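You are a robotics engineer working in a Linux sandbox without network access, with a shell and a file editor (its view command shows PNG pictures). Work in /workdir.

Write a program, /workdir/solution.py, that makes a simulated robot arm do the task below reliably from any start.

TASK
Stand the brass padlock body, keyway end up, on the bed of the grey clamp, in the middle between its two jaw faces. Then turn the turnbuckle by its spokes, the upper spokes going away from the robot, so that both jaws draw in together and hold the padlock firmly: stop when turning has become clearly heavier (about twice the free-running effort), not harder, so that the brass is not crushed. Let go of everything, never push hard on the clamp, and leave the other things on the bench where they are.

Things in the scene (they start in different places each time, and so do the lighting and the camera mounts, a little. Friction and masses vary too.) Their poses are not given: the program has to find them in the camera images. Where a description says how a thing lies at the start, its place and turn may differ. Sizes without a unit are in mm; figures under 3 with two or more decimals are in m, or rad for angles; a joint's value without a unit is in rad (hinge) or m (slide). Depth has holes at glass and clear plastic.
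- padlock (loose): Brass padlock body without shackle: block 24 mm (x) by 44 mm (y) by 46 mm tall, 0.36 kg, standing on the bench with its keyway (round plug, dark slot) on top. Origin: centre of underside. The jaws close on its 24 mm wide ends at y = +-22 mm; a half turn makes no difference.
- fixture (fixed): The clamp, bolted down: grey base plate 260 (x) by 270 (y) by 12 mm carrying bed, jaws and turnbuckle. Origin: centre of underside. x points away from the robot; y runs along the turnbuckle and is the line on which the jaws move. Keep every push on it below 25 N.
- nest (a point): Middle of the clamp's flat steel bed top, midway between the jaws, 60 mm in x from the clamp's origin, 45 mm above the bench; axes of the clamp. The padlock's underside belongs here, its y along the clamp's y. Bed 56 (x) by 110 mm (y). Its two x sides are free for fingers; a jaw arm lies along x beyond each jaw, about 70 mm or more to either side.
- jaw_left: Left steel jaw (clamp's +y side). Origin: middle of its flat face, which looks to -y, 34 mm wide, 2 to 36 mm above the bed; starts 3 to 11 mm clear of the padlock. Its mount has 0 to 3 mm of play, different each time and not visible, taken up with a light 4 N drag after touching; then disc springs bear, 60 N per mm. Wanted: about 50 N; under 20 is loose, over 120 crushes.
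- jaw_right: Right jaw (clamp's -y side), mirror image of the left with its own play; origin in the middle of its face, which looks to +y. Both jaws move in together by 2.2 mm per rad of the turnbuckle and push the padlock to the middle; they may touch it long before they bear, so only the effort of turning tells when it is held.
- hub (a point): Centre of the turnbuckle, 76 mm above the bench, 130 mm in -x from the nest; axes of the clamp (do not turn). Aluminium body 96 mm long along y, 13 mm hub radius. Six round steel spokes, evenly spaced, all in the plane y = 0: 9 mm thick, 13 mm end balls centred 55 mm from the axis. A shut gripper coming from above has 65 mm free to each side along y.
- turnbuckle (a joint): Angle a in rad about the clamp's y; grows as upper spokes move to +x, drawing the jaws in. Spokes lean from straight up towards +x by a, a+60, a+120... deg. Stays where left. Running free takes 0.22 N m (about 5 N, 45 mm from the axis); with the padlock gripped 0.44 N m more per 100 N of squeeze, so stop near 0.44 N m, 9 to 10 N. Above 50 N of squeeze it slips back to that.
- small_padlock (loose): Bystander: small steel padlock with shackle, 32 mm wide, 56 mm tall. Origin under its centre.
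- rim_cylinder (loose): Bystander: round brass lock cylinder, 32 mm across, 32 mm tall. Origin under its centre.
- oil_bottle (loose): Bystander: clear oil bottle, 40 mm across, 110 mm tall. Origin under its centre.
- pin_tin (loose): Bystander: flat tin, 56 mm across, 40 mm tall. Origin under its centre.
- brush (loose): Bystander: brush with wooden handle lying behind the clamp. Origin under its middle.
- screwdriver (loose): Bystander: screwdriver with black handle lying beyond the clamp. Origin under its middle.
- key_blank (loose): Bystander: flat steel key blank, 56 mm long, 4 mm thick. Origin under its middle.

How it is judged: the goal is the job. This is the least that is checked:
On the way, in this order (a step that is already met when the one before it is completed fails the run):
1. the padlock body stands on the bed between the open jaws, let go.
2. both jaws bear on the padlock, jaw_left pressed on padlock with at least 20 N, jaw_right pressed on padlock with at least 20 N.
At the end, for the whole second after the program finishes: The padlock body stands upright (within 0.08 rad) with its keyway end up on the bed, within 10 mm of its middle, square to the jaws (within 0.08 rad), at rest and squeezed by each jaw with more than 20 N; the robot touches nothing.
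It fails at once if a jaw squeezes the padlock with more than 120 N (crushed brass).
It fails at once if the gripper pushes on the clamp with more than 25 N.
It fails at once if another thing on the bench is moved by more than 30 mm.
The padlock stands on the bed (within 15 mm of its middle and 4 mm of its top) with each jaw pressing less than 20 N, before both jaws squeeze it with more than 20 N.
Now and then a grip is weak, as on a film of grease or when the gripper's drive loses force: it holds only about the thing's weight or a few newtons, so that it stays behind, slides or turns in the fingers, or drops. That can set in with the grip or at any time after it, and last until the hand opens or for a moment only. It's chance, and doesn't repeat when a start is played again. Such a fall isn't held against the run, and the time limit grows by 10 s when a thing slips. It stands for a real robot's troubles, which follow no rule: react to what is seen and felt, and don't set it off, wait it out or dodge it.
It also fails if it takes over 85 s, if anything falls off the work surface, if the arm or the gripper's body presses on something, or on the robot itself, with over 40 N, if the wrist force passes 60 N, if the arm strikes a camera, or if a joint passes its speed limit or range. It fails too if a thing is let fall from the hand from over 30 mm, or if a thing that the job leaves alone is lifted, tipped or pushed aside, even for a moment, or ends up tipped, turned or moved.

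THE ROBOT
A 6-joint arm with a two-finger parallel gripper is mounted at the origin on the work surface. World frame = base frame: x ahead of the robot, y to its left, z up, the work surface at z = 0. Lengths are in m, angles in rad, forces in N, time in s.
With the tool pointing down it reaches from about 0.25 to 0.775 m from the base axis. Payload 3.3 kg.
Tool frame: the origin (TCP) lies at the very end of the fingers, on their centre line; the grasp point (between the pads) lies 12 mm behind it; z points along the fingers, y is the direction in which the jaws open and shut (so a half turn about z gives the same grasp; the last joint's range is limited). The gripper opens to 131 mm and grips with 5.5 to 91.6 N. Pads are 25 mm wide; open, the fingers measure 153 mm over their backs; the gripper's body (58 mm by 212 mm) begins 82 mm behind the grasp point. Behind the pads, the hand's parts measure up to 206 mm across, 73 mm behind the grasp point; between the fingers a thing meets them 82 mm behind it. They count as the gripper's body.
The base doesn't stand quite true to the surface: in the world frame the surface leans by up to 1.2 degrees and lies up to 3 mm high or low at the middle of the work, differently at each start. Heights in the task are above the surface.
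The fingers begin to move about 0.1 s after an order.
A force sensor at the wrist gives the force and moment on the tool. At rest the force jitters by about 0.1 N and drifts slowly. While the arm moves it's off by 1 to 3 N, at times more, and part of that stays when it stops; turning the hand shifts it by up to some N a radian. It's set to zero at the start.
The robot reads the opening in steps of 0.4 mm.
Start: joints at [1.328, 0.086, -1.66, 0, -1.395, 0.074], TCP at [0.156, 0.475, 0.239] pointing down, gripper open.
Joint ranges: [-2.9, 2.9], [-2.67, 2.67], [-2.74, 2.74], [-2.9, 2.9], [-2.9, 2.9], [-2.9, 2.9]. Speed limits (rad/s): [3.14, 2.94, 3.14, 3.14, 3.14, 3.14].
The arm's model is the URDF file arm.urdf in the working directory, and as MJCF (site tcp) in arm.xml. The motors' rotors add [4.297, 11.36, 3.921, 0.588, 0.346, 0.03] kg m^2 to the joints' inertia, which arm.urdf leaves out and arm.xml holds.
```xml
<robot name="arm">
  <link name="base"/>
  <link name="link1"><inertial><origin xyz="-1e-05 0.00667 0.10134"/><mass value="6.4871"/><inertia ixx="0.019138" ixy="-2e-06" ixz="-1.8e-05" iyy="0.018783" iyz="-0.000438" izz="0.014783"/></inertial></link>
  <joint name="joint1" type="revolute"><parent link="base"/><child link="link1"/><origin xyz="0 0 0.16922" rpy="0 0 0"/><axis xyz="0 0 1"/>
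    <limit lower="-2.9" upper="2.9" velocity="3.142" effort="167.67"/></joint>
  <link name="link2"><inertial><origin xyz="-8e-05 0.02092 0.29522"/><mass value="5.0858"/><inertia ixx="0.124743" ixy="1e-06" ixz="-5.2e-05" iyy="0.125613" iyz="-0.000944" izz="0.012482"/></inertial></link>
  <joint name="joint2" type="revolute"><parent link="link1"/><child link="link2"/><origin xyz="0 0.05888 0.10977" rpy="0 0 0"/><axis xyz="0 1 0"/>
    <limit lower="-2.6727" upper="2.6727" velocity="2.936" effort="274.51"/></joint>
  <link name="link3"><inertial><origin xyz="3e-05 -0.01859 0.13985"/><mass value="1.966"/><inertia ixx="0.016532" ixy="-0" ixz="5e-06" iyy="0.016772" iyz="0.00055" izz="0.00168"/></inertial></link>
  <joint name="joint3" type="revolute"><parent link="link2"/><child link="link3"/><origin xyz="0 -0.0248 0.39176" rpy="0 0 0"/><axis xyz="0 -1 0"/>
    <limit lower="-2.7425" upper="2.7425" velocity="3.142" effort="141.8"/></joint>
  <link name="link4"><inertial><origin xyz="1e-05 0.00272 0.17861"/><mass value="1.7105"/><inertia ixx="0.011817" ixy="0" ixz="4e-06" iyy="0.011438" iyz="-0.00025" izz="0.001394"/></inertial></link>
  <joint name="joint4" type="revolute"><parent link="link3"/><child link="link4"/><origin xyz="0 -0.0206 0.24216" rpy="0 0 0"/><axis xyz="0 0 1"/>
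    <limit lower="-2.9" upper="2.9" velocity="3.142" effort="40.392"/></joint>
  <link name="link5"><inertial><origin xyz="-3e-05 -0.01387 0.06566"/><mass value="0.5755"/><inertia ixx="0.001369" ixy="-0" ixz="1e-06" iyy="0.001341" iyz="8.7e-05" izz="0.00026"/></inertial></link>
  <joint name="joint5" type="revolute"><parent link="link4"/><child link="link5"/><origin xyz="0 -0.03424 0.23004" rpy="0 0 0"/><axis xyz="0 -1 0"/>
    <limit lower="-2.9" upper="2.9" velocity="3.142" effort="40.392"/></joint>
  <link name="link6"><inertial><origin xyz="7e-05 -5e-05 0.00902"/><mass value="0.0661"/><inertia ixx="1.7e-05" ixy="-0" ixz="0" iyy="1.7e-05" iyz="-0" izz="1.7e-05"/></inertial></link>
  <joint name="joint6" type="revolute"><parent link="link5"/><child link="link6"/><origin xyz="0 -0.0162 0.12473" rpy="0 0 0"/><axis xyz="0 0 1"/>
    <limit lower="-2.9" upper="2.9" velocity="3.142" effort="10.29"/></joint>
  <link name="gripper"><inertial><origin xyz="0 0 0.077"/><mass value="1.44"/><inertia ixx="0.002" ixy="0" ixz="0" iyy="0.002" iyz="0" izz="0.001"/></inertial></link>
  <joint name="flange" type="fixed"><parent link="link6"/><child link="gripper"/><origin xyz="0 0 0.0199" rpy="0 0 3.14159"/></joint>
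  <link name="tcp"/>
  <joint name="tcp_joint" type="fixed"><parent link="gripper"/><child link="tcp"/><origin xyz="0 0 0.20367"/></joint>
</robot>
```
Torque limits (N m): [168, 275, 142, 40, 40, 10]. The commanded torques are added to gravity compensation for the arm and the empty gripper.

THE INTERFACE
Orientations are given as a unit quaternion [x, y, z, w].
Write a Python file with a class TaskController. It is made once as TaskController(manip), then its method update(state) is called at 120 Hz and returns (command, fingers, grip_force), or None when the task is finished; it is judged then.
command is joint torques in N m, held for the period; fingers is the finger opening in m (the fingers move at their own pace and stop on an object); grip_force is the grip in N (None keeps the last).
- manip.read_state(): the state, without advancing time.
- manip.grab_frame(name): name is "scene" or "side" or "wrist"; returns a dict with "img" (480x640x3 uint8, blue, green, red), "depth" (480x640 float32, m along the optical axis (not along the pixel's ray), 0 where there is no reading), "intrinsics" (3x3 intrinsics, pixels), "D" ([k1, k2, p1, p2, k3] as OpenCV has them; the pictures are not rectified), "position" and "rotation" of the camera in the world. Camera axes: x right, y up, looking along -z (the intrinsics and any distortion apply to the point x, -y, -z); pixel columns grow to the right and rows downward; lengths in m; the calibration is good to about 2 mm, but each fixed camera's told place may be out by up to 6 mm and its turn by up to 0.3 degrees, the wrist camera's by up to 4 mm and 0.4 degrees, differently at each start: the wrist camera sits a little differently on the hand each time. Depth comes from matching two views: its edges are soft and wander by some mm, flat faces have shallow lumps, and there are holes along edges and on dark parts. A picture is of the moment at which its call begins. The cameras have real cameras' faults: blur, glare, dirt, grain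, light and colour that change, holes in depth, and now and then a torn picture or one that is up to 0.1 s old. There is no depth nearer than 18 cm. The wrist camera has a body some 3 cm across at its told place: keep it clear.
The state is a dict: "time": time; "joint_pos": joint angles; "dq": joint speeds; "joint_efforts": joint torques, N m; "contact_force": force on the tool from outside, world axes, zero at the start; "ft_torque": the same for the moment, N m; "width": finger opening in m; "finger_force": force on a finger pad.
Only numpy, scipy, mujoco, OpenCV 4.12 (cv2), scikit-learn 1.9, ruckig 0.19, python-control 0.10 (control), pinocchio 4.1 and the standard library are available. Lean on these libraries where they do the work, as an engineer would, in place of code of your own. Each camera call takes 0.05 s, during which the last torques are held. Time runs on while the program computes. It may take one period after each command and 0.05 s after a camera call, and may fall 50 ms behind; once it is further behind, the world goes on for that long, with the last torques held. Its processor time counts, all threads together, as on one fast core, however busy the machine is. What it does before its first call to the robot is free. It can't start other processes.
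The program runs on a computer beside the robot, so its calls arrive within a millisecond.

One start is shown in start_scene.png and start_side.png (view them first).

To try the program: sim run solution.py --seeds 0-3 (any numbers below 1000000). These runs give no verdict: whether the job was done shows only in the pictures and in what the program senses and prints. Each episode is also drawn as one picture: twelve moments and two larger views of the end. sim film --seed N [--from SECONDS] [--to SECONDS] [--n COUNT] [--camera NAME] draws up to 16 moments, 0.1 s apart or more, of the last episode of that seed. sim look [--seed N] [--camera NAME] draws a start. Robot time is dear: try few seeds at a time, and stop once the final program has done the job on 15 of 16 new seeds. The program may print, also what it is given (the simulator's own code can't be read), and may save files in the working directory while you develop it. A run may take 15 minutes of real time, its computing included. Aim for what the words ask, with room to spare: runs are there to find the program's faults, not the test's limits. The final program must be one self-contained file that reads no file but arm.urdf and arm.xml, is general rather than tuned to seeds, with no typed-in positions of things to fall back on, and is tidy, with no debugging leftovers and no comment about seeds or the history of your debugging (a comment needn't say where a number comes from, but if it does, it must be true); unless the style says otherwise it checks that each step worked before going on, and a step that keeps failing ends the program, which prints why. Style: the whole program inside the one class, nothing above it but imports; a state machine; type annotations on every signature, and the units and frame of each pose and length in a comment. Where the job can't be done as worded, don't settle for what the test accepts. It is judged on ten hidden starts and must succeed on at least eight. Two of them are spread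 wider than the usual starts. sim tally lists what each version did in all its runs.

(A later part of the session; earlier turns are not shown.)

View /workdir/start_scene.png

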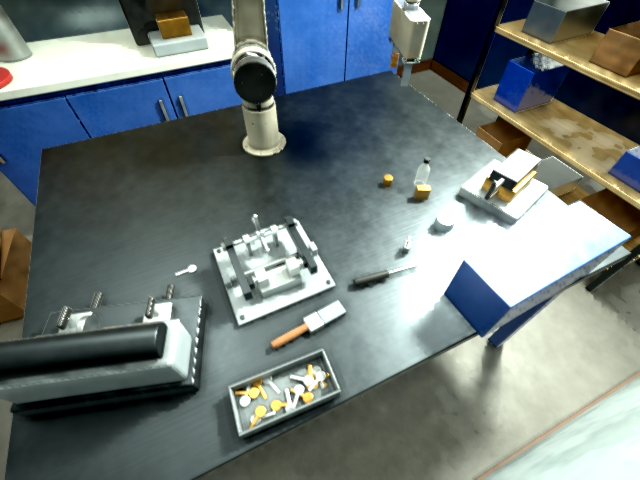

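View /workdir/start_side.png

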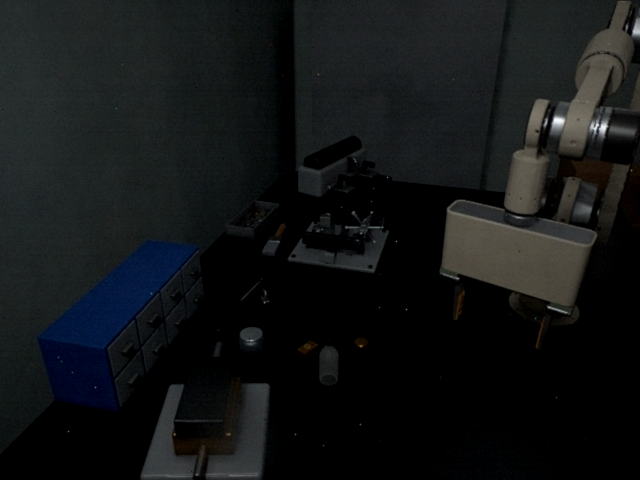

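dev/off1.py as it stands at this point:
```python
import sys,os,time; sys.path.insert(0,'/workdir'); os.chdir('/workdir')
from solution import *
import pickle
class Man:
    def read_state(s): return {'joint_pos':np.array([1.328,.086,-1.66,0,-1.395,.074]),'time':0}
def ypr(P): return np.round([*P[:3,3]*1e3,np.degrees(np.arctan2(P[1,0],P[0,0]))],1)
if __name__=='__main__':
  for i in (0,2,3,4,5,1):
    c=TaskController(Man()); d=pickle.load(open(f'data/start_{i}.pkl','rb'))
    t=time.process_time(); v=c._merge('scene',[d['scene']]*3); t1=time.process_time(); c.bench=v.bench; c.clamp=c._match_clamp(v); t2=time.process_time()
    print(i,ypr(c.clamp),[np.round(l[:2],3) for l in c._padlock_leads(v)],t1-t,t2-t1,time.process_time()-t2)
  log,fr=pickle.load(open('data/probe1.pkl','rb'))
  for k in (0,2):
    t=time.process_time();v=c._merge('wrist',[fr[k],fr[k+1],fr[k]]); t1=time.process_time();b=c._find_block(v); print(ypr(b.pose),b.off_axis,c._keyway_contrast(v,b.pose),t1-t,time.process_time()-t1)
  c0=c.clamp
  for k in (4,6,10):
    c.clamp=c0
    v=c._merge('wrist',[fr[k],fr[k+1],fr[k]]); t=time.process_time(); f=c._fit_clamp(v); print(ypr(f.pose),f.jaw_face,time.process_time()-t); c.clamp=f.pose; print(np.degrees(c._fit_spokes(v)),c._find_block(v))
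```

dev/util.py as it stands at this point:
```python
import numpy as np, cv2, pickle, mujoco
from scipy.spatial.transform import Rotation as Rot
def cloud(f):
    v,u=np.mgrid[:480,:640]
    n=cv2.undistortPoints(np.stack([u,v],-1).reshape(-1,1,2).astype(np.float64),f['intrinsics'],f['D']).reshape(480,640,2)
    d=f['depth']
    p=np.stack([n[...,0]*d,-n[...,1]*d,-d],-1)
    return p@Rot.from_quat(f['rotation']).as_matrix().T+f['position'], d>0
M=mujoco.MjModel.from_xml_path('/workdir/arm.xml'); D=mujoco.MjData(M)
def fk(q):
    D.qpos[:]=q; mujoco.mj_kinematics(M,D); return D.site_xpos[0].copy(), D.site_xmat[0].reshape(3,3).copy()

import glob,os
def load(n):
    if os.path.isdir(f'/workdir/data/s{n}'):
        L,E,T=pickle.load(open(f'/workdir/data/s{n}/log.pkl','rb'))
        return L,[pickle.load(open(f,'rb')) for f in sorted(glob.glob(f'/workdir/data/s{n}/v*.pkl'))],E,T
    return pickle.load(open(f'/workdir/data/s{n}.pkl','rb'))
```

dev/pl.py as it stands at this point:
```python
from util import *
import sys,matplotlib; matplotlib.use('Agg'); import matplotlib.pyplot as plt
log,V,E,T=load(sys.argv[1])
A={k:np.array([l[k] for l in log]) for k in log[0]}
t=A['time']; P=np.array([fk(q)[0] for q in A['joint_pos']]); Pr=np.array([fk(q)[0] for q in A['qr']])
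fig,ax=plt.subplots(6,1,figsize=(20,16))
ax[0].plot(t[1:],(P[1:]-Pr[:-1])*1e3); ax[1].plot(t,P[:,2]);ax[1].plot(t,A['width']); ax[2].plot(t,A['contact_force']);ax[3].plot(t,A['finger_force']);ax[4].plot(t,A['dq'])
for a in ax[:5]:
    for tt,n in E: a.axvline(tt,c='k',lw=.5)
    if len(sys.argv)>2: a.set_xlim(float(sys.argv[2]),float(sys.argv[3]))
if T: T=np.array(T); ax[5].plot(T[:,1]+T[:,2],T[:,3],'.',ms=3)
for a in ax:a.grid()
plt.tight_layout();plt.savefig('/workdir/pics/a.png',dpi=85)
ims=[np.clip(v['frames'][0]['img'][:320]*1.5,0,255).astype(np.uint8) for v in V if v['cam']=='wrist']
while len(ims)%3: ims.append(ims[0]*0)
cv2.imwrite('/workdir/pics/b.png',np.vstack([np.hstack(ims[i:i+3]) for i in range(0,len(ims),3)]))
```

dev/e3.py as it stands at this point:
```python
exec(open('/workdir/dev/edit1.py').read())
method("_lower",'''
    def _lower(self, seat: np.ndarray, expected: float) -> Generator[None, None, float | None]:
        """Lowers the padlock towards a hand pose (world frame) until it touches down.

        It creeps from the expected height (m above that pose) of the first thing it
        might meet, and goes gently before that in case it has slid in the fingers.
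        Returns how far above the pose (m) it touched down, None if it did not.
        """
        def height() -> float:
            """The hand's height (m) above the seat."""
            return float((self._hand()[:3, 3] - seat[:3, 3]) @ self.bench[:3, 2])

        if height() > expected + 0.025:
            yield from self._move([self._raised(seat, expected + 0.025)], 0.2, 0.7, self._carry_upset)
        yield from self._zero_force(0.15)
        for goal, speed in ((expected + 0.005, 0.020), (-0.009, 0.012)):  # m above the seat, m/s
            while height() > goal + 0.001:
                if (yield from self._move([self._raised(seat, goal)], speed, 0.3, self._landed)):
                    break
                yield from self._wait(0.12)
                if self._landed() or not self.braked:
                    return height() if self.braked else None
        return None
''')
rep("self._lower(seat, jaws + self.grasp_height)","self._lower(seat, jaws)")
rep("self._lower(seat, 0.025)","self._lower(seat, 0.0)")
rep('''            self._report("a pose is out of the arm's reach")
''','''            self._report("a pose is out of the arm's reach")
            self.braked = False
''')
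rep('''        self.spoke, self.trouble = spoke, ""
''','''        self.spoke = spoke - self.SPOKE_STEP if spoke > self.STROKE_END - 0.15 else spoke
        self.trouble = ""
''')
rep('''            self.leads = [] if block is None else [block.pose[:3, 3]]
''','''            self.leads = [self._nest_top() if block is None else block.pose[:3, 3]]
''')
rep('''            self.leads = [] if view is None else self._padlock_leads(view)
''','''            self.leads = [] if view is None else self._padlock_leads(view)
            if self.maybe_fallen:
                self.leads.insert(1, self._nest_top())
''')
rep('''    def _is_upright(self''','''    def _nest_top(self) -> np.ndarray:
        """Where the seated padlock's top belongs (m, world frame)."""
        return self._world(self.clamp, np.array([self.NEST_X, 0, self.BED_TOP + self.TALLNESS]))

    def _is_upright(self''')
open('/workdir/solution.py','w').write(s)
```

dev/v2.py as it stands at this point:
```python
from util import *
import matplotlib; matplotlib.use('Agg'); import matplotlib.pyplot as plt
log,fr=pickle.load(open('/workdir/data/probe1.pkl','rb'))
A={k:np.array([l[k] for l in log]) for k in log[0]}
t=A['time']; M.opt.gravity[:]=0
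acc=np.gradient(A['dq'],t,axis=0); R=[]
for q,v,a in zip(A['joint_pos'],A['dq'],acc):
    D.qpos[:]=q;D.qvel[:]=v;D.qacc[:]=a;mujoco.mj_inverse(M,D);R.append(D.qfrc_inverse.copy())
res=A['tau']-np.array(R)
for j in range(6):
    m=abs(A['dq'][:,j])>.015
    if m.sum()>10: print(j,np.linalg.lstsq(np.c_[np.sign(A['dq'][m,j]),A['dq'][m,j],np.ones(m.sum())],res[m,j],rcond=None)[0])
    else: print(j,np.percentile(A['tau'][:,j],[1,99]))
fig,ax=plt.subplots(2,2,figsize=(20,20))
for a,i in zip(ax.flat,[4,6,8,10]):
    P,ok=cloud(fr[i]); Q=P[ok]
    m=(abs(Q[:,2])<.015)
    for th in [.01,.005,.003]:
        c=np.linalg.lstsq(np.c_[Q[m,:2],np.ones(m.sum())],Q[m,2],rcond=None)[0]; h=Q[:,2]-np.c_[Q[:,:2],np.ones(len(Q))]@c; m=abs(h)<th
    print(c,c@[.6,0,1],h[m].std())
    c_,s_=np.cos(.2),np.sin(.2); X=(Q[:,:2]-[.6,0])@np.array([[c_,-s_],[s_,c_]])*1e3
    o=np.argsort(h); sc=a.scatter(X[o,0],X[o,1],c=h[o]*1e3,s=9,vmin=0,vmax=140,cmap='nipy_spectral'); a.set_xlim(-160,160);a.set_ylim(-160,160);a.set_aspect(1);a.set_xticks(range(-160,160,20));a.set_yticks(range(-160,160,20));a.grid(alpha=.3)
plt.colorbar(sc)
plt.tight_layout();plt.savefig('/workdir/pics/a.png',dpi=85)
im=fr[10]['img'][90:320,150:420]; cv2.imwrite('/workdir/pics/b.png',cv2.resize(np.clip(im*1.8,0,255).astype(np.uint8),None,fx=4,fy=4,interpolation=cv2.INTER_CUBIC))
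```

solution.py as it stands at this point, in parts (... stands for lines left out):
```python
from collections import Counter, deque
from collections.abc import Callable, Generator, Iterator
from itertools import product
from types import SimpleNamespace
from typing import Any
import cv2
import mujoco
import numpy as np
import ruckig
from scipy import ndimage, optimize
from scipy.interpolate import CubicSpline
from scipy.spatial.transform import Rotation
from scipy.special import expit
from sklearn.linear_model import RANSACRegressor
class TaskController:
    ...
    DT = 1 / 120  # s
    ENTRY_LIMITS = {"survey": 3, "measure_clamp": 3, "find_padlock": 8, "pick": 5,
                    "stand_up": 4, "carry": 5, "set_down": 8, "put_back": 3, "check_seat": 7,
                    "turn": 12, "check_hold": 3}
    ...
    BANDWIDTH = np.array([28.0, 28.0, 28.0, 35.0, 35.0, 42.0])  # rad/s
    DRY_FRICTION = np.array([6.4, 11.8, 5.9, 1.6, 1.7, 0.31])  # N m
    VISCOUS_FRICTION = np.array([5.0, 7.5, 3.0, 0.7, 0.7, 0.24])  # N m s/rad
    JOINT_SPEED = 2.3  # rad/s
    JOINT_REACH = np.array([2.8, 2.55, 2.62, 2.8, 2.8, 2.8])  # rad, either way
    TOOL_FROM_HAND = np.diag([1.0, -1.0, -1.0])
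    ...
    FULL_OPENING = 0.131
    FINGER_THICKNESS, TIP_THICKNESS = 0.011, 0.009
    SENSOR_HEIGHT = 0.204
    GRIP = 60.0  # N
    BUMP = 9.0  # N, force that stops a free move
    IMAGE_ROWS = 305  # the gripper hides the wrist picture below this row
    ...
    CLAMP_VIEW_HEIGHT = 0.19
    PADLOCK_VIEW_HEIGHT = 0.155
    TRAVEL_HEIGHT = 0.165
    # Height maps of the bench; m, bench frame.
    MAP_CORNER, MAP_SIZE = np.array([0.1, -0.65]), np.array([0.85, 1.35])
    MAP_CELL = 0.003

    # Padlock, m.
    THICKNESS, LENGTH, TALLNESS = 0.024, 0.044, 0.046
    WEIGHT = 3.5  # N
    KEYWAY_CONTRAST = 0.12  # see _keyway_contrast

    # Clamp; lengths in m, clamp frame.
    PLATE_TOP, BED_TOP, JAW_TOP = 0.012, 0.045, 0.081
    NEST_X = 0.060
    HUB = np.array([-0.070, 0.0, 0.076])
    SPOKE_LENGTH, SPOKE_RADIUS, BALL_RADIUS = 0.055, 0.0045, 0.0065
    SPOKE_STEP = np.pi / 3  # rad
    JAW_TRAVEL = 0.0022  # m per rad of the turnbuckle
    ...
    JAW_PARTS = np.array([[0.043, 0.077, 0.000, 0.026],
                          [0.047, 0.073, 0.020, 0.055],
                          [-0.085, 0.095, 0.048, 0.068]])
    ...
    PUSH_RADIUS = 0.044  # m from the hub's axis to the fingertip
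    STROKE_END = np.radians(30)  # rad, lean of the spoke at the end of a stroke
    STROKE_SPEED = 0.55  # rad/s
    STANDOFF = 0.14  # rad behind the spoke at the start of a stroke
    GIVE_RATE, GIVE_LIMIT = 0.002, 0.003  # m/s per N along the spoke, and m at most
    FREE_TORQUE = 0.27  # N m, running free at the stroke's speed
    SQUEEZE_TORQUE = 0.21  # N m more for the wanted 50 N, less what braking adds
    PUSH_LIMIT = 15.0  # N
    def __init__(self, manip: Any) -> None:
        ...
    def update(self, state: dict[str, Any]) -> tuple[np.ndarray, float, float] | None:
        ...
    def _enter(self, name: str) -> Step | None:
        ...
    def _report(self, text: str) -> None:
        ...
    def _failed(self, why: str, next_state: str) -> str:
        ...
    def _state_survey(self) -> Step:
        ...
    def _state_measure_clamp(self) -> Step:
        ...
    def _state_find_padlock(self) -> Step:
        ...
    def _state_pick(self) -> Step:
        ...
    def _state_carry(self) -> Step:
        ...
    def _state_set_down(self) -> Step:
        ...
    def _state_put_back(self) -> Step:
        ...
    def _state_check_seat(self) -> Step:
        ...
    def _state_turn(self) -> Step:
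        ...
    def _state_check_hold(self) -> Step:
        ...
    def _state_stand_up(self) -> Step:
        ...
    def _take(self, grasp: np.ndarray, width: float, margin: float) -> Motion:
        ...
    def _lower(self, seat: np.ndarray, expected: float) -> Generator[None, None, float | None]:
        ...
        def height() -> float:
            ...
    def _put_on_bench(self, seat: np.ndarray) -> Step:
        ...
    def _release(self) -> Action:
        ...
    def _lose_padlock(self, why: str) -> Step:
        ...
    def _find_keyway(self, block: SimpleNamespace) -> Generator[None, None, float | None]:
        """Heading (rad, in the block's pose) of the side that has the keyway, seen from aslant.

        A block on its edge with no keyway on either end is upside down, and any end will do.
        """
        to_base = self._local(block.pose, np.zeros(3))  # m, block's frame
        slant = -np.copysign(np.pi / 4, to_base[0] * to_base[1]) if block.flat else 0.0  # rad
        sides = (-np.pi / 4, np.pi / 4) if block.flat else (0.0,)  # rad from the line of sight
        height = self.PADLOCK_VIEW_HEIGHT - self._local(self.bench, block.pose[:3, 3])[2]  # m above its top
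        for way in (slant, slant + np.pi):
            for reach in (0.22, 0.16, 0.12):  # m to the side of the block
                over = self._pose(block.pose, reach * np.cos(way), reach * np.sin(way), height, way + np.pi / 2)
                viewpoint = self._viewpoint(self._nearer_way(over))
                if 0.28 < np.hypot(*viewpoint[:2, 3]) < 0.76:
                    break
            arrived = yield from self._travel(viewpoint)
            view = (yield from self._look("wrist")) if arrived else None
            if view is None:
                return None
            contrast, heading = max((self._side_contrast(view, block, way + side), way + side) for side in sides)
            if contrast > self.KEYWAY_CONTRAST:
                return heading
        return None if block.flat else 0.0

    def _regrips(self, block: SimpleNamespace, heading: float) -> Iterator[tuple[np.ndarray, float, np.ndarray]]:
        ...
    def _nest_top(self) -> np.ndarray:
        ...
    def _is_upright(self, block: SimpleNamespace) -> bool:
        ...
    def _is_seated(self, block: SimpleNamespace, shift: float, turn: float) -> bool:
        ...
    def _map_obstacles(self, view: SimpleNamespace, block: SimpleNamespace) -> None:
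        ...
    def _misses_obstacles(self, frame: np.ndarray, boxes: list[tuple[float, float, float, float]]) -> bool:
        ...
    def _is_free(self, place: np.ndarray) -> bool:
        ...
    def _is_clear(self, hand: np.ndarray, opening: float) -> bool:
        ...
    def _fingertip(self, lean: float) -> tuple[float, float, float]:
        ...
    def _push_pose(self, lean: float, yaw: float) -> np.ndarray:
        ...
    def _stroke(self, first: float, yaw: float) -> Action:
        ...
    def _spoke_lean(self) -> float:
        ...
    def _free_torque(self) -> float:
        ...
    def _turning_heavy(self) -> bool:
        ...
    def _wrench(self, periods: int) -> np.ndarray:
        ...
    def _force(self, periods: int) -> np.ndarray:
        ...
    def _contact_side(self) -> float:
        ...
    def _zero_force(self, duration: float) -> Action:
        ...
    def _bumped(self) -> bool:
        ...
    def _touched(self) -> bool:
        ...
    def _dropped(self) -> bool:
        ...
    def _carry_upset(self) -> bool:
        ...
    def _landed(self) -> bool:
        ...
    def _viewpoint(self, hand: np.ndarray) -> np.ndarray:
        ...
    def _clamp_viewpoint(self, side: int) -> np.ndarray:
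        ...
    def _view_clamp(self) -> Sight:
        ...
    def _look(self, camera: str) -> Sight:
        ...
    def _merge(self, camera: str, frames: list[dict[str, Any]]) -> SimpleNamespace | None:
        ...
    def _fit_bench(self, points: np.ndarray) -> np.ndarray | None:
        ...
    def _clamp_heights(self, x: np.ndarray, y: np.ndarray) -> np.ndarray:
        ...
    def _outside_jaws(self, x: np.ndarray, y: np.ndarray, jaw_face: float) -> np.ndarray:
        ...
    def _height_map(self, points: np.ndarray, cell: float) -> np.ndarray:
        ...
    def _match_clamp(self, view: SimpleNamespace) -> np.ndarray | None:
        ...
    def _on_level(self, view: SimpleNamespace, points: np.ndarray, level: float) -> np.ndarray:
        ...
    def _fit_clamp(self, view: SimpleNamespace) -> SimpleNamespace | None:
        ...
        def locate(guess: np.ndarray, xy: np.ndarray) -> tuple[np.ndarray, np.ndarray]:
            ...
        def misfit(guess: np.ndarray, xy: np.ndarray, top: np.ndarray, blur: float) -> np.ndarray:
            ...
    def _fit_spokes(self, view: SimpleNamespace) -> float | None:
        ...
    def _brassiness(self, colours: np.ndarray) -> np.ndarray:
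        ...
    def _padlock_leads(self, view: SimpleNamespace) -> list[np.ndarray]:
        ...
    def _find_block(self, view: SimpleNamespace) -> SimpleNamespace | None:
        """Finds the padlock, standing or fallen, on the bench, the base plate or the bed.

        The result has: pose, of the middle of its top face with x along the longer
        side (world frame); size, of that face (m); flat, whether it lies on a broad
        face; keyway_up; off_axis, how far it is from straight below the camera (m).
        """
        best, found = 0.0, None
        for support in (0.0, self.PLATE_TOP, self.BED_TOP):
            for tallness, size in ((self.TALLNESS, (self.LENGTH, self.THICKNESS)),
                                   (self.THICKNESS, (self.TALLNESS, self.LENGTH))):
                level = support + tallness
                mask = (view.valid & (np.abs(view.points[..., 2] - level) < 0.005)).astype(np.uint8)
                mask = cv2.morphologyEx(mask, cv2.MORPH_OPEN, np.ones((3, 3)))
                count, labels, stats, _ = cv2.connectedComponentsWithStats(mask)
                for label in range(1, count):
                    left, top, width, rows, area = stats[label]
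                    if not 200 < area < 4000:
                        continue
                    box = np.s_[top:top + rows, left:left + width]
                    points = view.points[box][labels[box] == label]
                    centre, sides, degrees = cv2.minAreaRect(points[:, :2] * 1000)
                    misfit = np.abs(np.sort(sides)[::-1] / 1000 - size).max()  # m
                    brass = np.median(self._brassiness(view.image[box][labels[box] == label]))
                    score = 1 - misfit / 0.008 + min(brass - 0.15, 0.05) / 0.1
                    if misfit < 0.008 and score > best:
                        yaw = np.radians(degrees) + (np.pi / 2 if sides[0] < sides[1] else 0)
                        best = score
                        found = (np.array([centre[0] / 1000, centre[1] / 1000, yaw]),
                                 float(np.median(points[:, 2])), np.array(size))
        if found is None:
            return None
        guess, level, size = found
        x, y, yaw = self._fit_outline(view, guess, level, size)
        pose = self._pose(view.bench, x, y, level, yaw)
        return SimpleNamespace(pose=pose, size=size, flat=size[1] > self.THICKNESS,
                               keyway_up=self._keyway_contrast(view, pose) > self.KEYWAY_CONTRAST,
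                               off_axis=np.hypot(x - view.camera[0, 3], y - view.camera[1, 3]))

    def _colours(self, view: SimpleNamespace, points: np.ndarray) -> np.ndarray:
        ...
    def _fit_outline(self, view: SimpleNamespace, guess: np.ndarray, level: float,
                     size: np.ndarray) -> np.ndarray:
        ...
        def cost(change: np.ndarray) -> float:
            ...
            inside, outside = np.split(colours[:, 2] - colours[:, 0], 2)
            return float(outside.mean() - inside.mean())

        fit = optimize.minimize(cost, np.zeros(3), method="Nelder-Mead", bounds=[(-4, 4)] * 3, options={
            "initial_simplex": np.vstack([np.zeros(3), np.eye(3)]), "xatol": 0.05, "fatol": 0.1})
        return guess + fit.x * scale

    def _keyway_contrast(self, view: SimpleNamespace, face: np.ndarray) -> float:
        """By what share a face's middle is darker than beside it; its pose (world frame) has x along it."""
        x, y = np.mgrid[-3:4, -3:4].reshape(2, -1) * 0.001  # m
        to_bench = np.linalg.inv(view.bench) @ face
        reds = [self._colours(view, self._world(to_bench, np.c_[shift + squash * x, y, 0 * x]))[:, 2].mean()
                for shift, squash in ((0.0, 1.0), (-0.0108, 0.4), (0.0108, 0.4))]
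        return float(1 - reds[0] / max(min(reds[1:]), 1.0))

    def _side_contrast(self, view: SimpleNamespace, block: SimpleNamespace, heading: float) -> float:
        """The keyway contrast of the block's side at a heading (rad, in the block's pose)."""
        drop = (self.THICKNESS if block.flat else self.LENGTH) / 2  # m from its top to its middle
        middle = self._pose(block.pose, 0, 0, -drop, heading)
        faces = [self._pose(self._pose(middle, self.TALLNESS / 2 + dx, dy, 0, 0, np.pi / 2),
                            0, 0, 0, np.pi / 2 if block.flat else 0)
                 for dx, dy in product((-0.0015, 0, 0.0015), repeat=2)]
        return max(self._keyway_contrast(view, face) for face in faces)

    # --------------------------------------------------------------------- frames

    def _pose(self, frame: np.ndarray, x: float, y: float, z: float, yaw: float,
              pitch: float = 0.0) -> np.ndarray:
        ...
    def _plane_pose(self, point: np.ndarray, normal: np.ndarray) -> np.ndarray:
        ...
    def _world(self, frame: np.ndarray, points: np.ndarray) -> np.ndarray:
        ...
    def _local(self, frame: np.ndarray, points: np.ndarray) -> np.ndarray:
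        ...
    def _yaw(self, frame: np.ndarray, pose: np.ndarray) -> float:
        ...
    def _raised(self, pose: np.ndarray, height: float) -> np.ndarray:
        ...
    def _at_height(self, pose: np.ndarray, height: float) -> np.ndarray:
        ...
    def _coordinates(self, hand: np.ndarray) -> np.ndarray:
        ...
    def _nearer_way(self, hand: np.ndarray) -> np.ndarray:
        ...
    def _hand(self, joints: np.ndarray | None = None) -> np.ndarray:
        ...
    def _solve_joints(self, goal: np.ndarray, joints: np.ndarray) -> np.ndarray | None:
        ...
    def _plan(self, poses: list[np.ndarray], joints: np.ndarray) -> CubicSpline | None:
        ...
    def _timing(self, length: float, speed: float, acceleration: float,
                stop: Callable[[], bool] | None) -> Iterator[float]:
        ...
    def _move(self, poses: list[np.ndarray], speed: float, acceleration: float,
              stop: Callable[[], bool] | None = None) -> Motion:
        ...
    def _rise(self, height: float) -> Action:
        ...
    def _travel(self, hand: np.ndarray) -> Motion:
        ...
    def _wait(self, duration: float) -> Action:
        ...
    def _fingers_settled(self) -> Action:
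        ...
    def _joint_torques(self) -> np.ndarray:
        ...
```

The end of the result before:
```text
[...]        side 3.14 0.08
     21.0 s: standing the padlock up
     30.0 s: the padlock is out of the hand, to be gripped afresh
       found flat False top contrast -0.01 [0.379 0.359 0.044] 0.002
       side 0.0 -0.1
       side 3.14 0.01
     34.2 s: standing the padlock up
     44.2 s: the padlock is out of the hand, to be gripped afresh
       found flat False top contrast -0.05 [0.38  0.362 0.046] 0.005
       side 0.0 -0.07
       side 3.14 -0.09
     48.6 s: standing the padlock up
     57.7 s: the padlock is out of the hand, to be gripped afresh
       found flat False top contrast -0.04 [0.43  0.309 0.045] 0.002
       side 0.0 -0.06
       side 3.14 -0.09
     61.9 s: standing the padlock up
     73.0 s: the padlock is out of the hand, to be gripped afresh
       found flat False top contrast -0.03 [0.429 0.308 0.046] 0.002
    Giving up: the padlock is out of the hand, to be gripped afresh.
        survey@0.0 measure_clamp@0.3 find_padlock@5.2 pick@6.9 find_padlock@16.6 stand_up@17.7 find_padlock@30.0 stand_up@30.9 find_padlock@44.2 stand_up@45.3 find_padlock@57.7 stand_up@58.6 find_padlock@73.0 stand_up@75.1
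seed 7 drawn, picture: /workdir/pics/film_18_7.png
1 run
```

```bash
cd /workdir/dev; cat > v5.py <<'E'
from off1 import *
from util import load
import sys
L,V,E,T=load(sys.argv[1]); c=TaskController(Man()); tiles=[]; blk=None
for v in V[3:]:
    if v['cam']!='wrist': continue
    c.joints=v['joints']; c.camera_error=v['err']; c.bench=v['bench']; c.clamp=v['clamp']
    w=c._merge('wrist',v['frames']); b=c._find_block(w)
    if v['state']!='stand_up': blk=b
    if blk is None: continue
    P=np.array([[x,y,z] for x in(-1,1) for y in (-1,1) for z in (0,-1)])*[*blk.size/2,.024 if blk.flat else .045]
    Q=c._local(w.camera,c._world(np.linalg.inv(w.bench)@blk.pose,P)); px=Q[:,:2]/Q[:,2:]*268.513+[319.5,239.5]
    u,vv=px.mean(0).astype(int); t=w.image[vv-32:vv+32,u-32:u+32]; t=cv2.resize((255*(t/max(t.max(),1))**.7).astype(np.uint8),None,fx=6,fy=6,interpolation=cv2.INTER_NEAREST)
    for p in px: cv2.circle(t,tuple(((p-[u-32,vv-32]+.5)*6).astype(int)),2,(0,255,0),-1)
    cv2.putText(t,f"{v['t']:.0f} {v['state']} {b is not None}",(5,20),0,.7,(255,255,255))
    tiles.append(t)
while len(tiles)%5: tiles.append(tiles[0]*0)
cv2.imwrite('/workdir/pics/b.png',np.vstack([np.hstack(tiles[i:i+5]) for i in range(0,len(tiles),5)]))
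E
python v5.py 7; python pl.py 1 6 14; python v5.py 7
```

View /workdir/pics/b.png

View /workdir/pics/a.png

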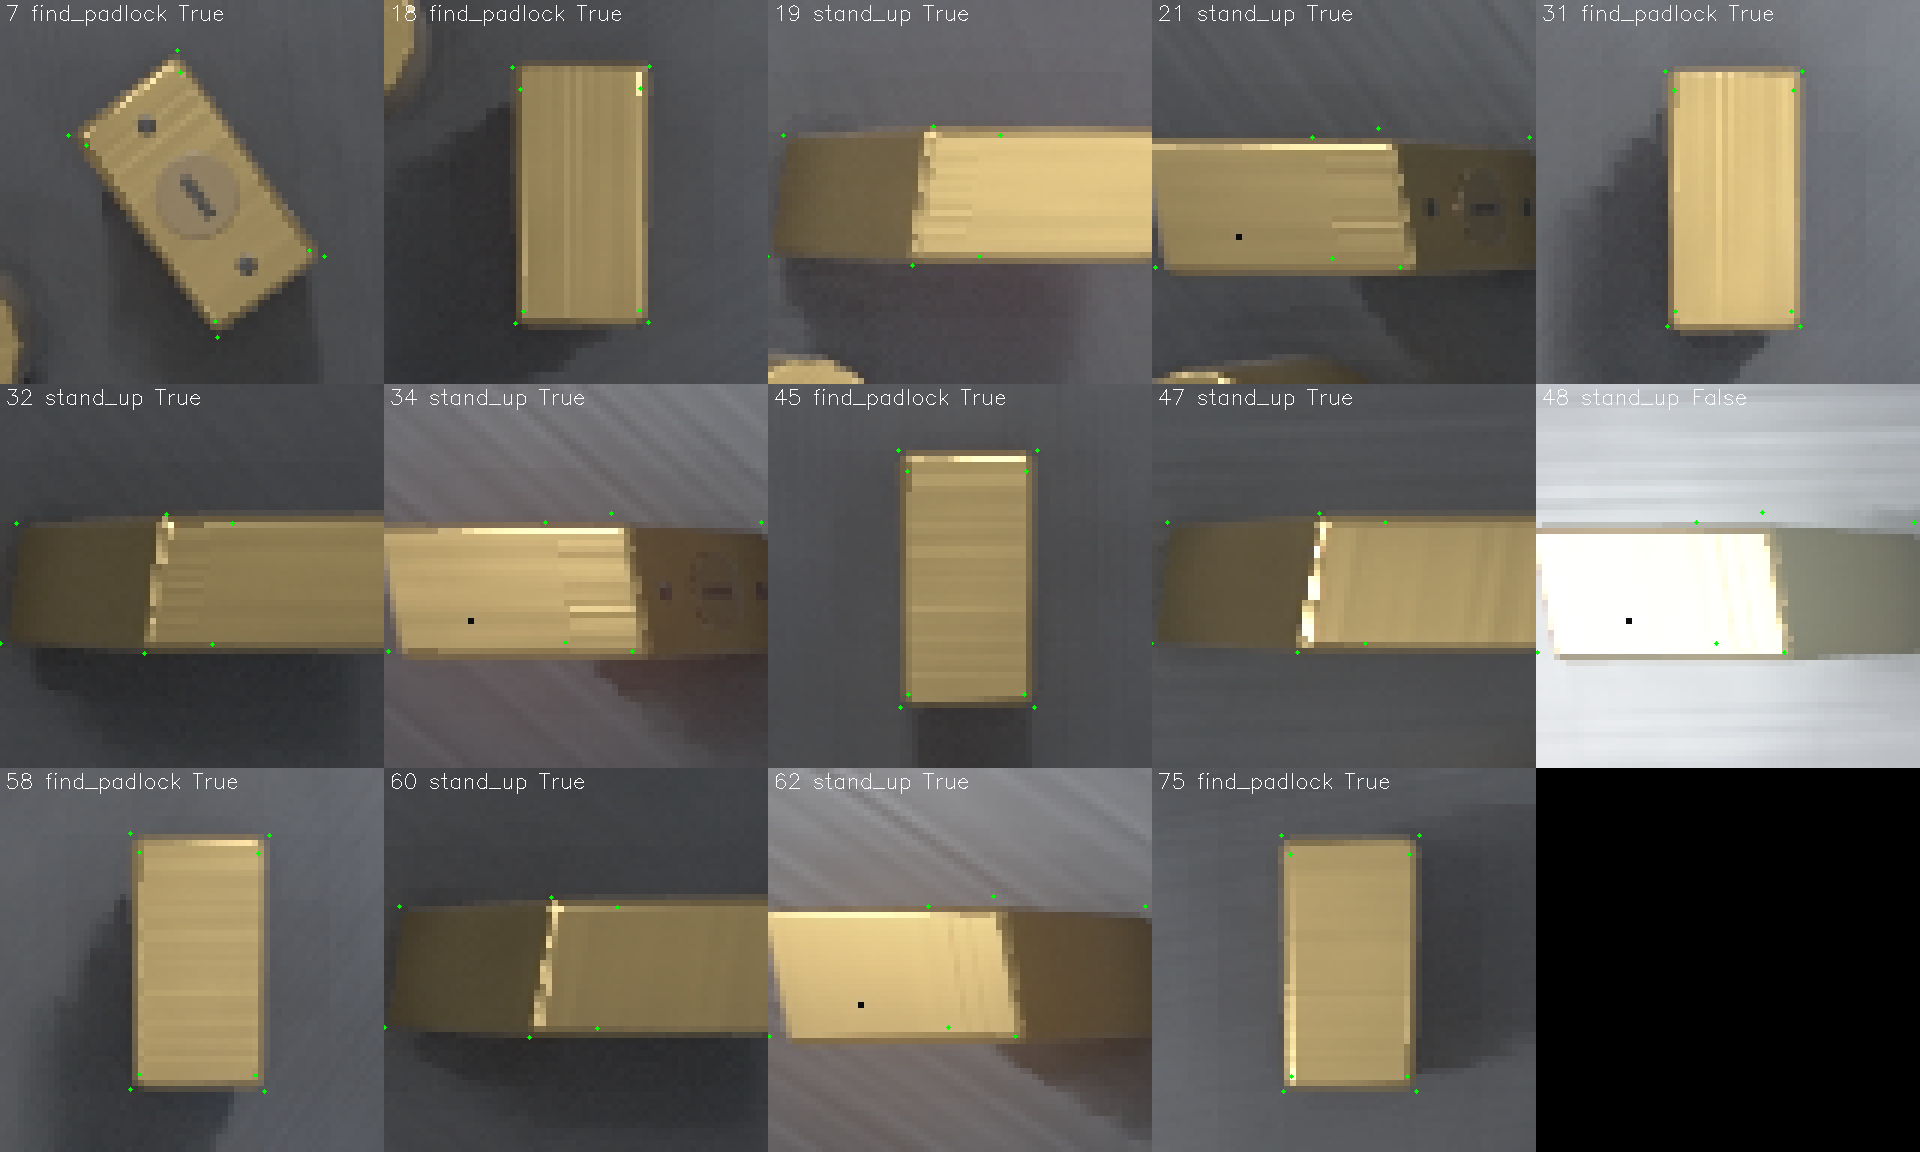

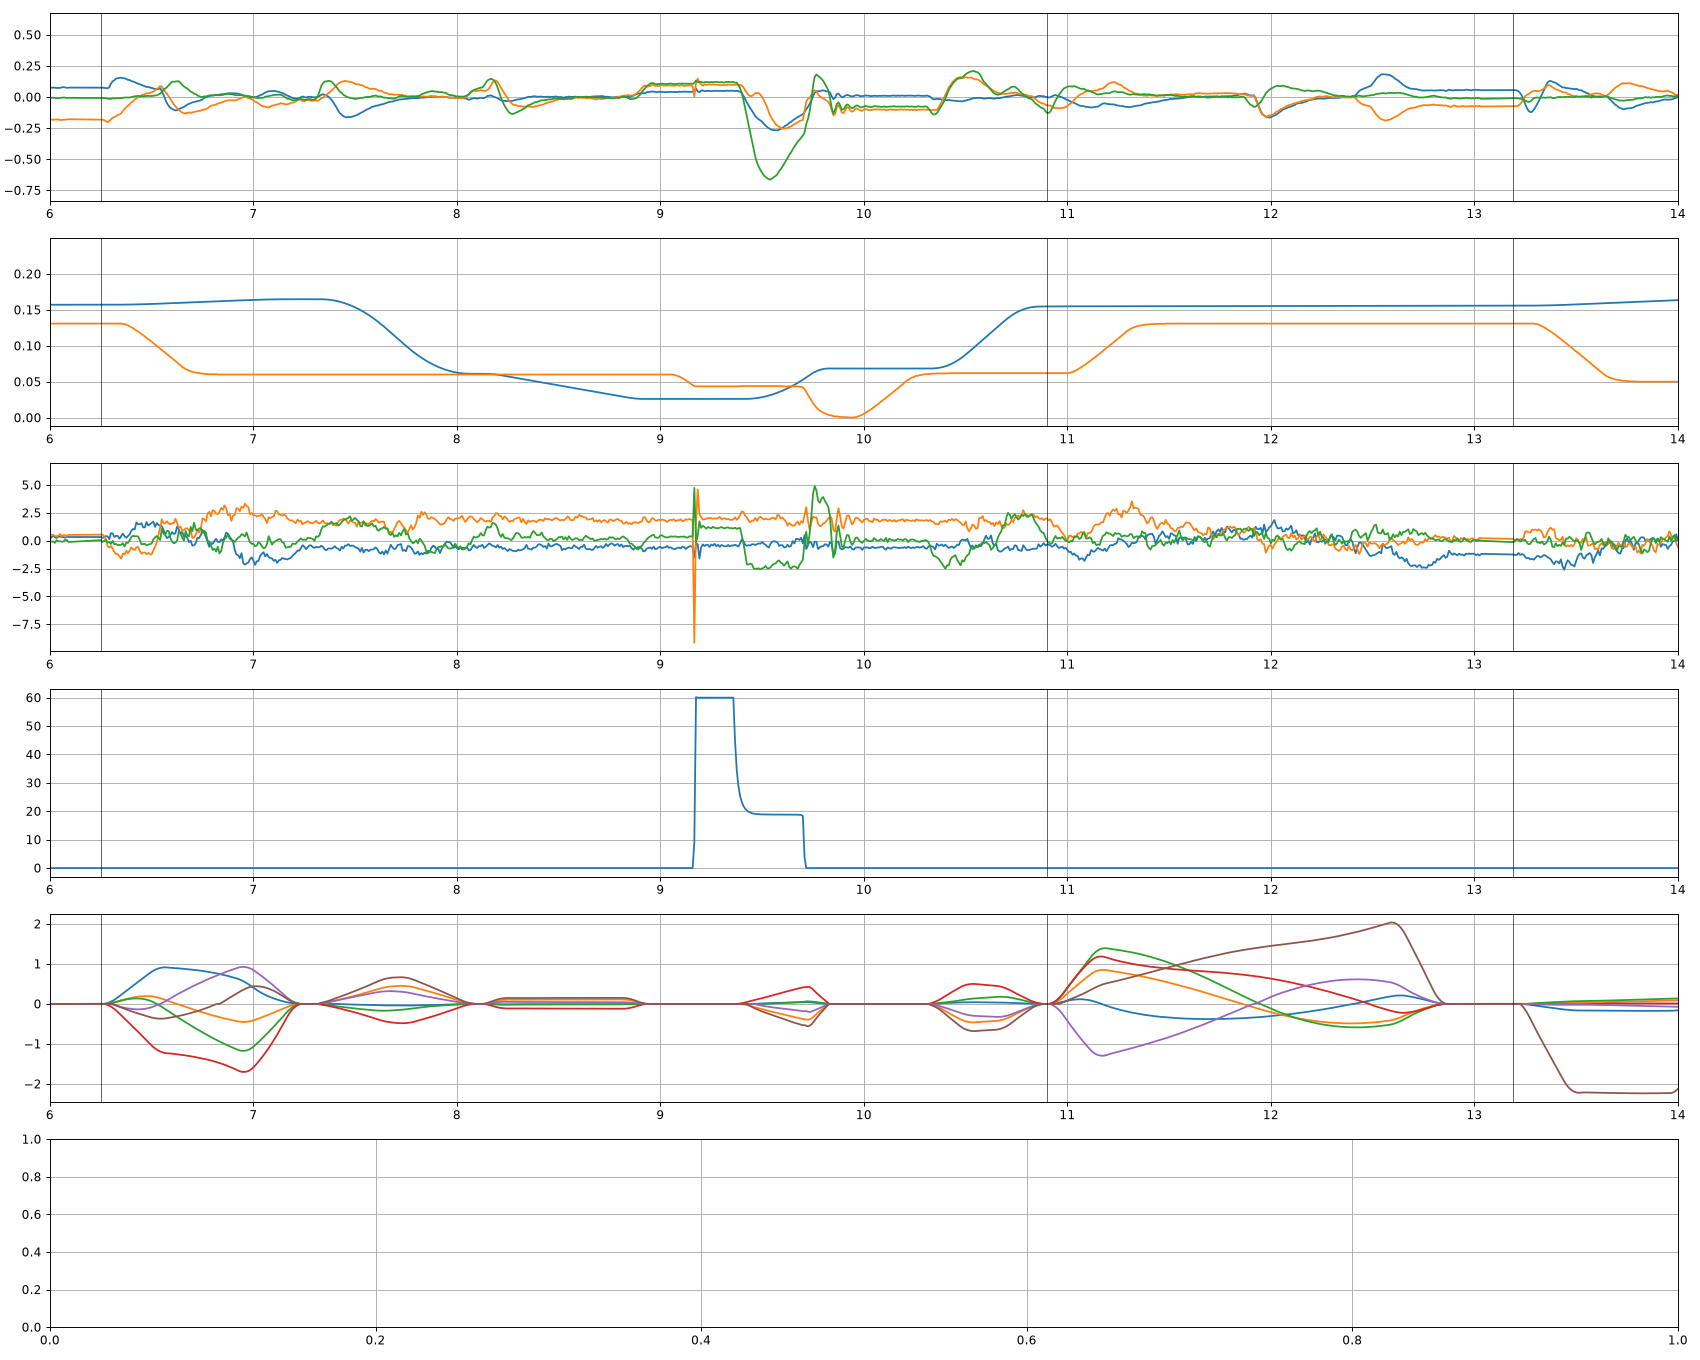

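```bash
cd /workdir; cat > dev/e4.py <<'E'
exec(open('/workdir/dev/edit1.py').read())
method("_keyway_contrast",'''
    def _keyway_contrast(self, view: SimpleNamespace, face: np.ndarray) -> float:
        """By what share the darkest slot-shaped spot near a face's middle is darker than all round it.

        The face's pose (world frame) has x along the face and z out of it.
        """
        slot = np.c_[np.linspace(-0.003, 0.003, 7), np.zeros((7, 2))]  # m
        patches = [slot, slot + [0, 0.004, 0], slot - [0, 0.004, 0],
                   slot / 3 + [0.0105, 0, 0], slot / 3 - [0.0105, 0, 0]]
        shifts = np.mgrid[-3:4, -4:4.1:0.5, :1].reshape(3, -1).T * 0.001  # m
        points = (shifts[:, None, None] + patches).reshape(-1, 3)
        colours = self._colours(view, self._world(np.linalg.inv(view.bench) @ face, points))
        reds = np.median(colours[:, 2].reshape(len(shifts), len(patches), -1), axis=2) + 1
        return float(np.max(1 - reds[:, 0] / reds[:, 1:].min(axis=1)))
''')
method("_side_contrast",'''
    def _side_contrast(self, view: SimpleNamespace, block: SimpleNamespace, heading: float) -> float:
        """The keyway contrast of the block's side at a heading (rad, in the block's pose)."""
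        drop = (self.THICKNESS if block.flat else self.LENGTH) / 2  # m from its top to its middle
        middle = self._pose(block.pose, 0, 0, -drop, heading)
        face = self._pose(middle, self.TALLNESS / 2, 0, 0, 0, np.pi / 2)
        return self._keyway_contrast(view, self._pose(face, 0, 0, 0, np.pi / 2 if block.flat else 0))
''')
open('/workdir/solution.py','w').write(s)
E
python dev/e4.py; cat > dev/v6.py <<'E'
from off1 import *
from util import load
import sys,matplotlib; matplotlib.use('Agg'); import matplotlib.pyplot as plt
L,V,E,T=load(sys.argv[1]); c=TaskController(Man()); blk=None; c.camera_place=np.array([.069,-.023,.183]); c.maybe_fallen=True
fig,ax=plt.subplots(2,3,figsize=(20,14)); k=0
for v in V[3:]:
    c.joints=v['joints']; c.camera_error=v['err']; c.bench=v['bench']; c.clamp=v['clamp']
    w=c._merge('wrist',v['frames'])
    if v['state']!='stand_up':
        blk=c._find_block(w); c._map_obstacles(w,blk)
        if c.home is None: c.home=blk.pose
        print(round(v['t']),'top',round(c._keyway_contrast(w,blk.pose),2),ypr(blk.pose))
        for h in (0,np.pi):
          for yaw,p in ((0,np.pi/4),(np.pi,-np.pi/4)):
            g=c._pose(c._pose(blk.pose,0,0,-.023,h),-.006,0,.003,yaw,p)
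            print('     ',round(h),round(yaw),c._is_clear(g,.04),c._plan([c._at_height(g,.165),g],c.joints) is not None)
        a=ax.flat[k]; k+=1; a.imshow(c.obstacles.T,origin='lower',extent=[.1,.95,-.65,.7],vmin=0,vmax=.12,cmap='nipy_spectral'); a.set_xlim(.15,.8);a.set_ylim(0,.65); a.plot(*blk.pose[:2,3],'wx')
    else:
        e=c._local(blk.pose,c._hand()[:3,3]); way=np.arctan2(e[1],e[0]); print('   side',[(round(h,1),round(c._side_contrast(w,blk,h),3)) for h in np.arange(4)*np.pi/2 if np.cos(h-way)>.45])
plt.tight_layout();plt.savefig('/workdir/pics/a.png',dpi=80)
E
cd dev; python v6.py 7
```

View /workdir/pics/a.png

```text
7 top 0.52 [378.5 307.6  52.1 120.1]
      0 0 True True
      0 3 True True
      3 0 True True
      3 3 True True
18 top 0.0 [375.2 310.5  50.  149.2]
      0 0 False True
      0 3 False True
      3 0 True True
      3 3 True True
   side [(np.float64(0.0), -0.08)]
   side [(np.float64(3.1), 0.361)]
31 top 0.01 [378.7 358.6  50.8 133.4]
      0 0 True True
      0 3 True True
      3 0 True True
      3 3 True True
   side [(np.float64(0.0), -0.077)]
   side [(np.float64(3.1), 0.225)]
45 top -0.02 [379.7 360.9  52.8  88.4]
      0 0 False True
      0 3 False True
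      3 0 True True
      3 3 True True
   side [(np.float64(0.0), -0.052)]
   side [(np.float64(3.1), -0.075)]
58 top -0.02 [429.1 308.3  52.4 125.2]
      0 0 False True
      0 3 False True
      3 0 True True
      3 3 True True
   side [(np.float64(0.0), -0.043)]
   side [(np.float64(3.1), -0.068)]
75 top 0.0 [428.5 306.8  52.5 170.7]
      0 0 True True
      0 3 True True
      3 0 True True
      3 3 True True
```

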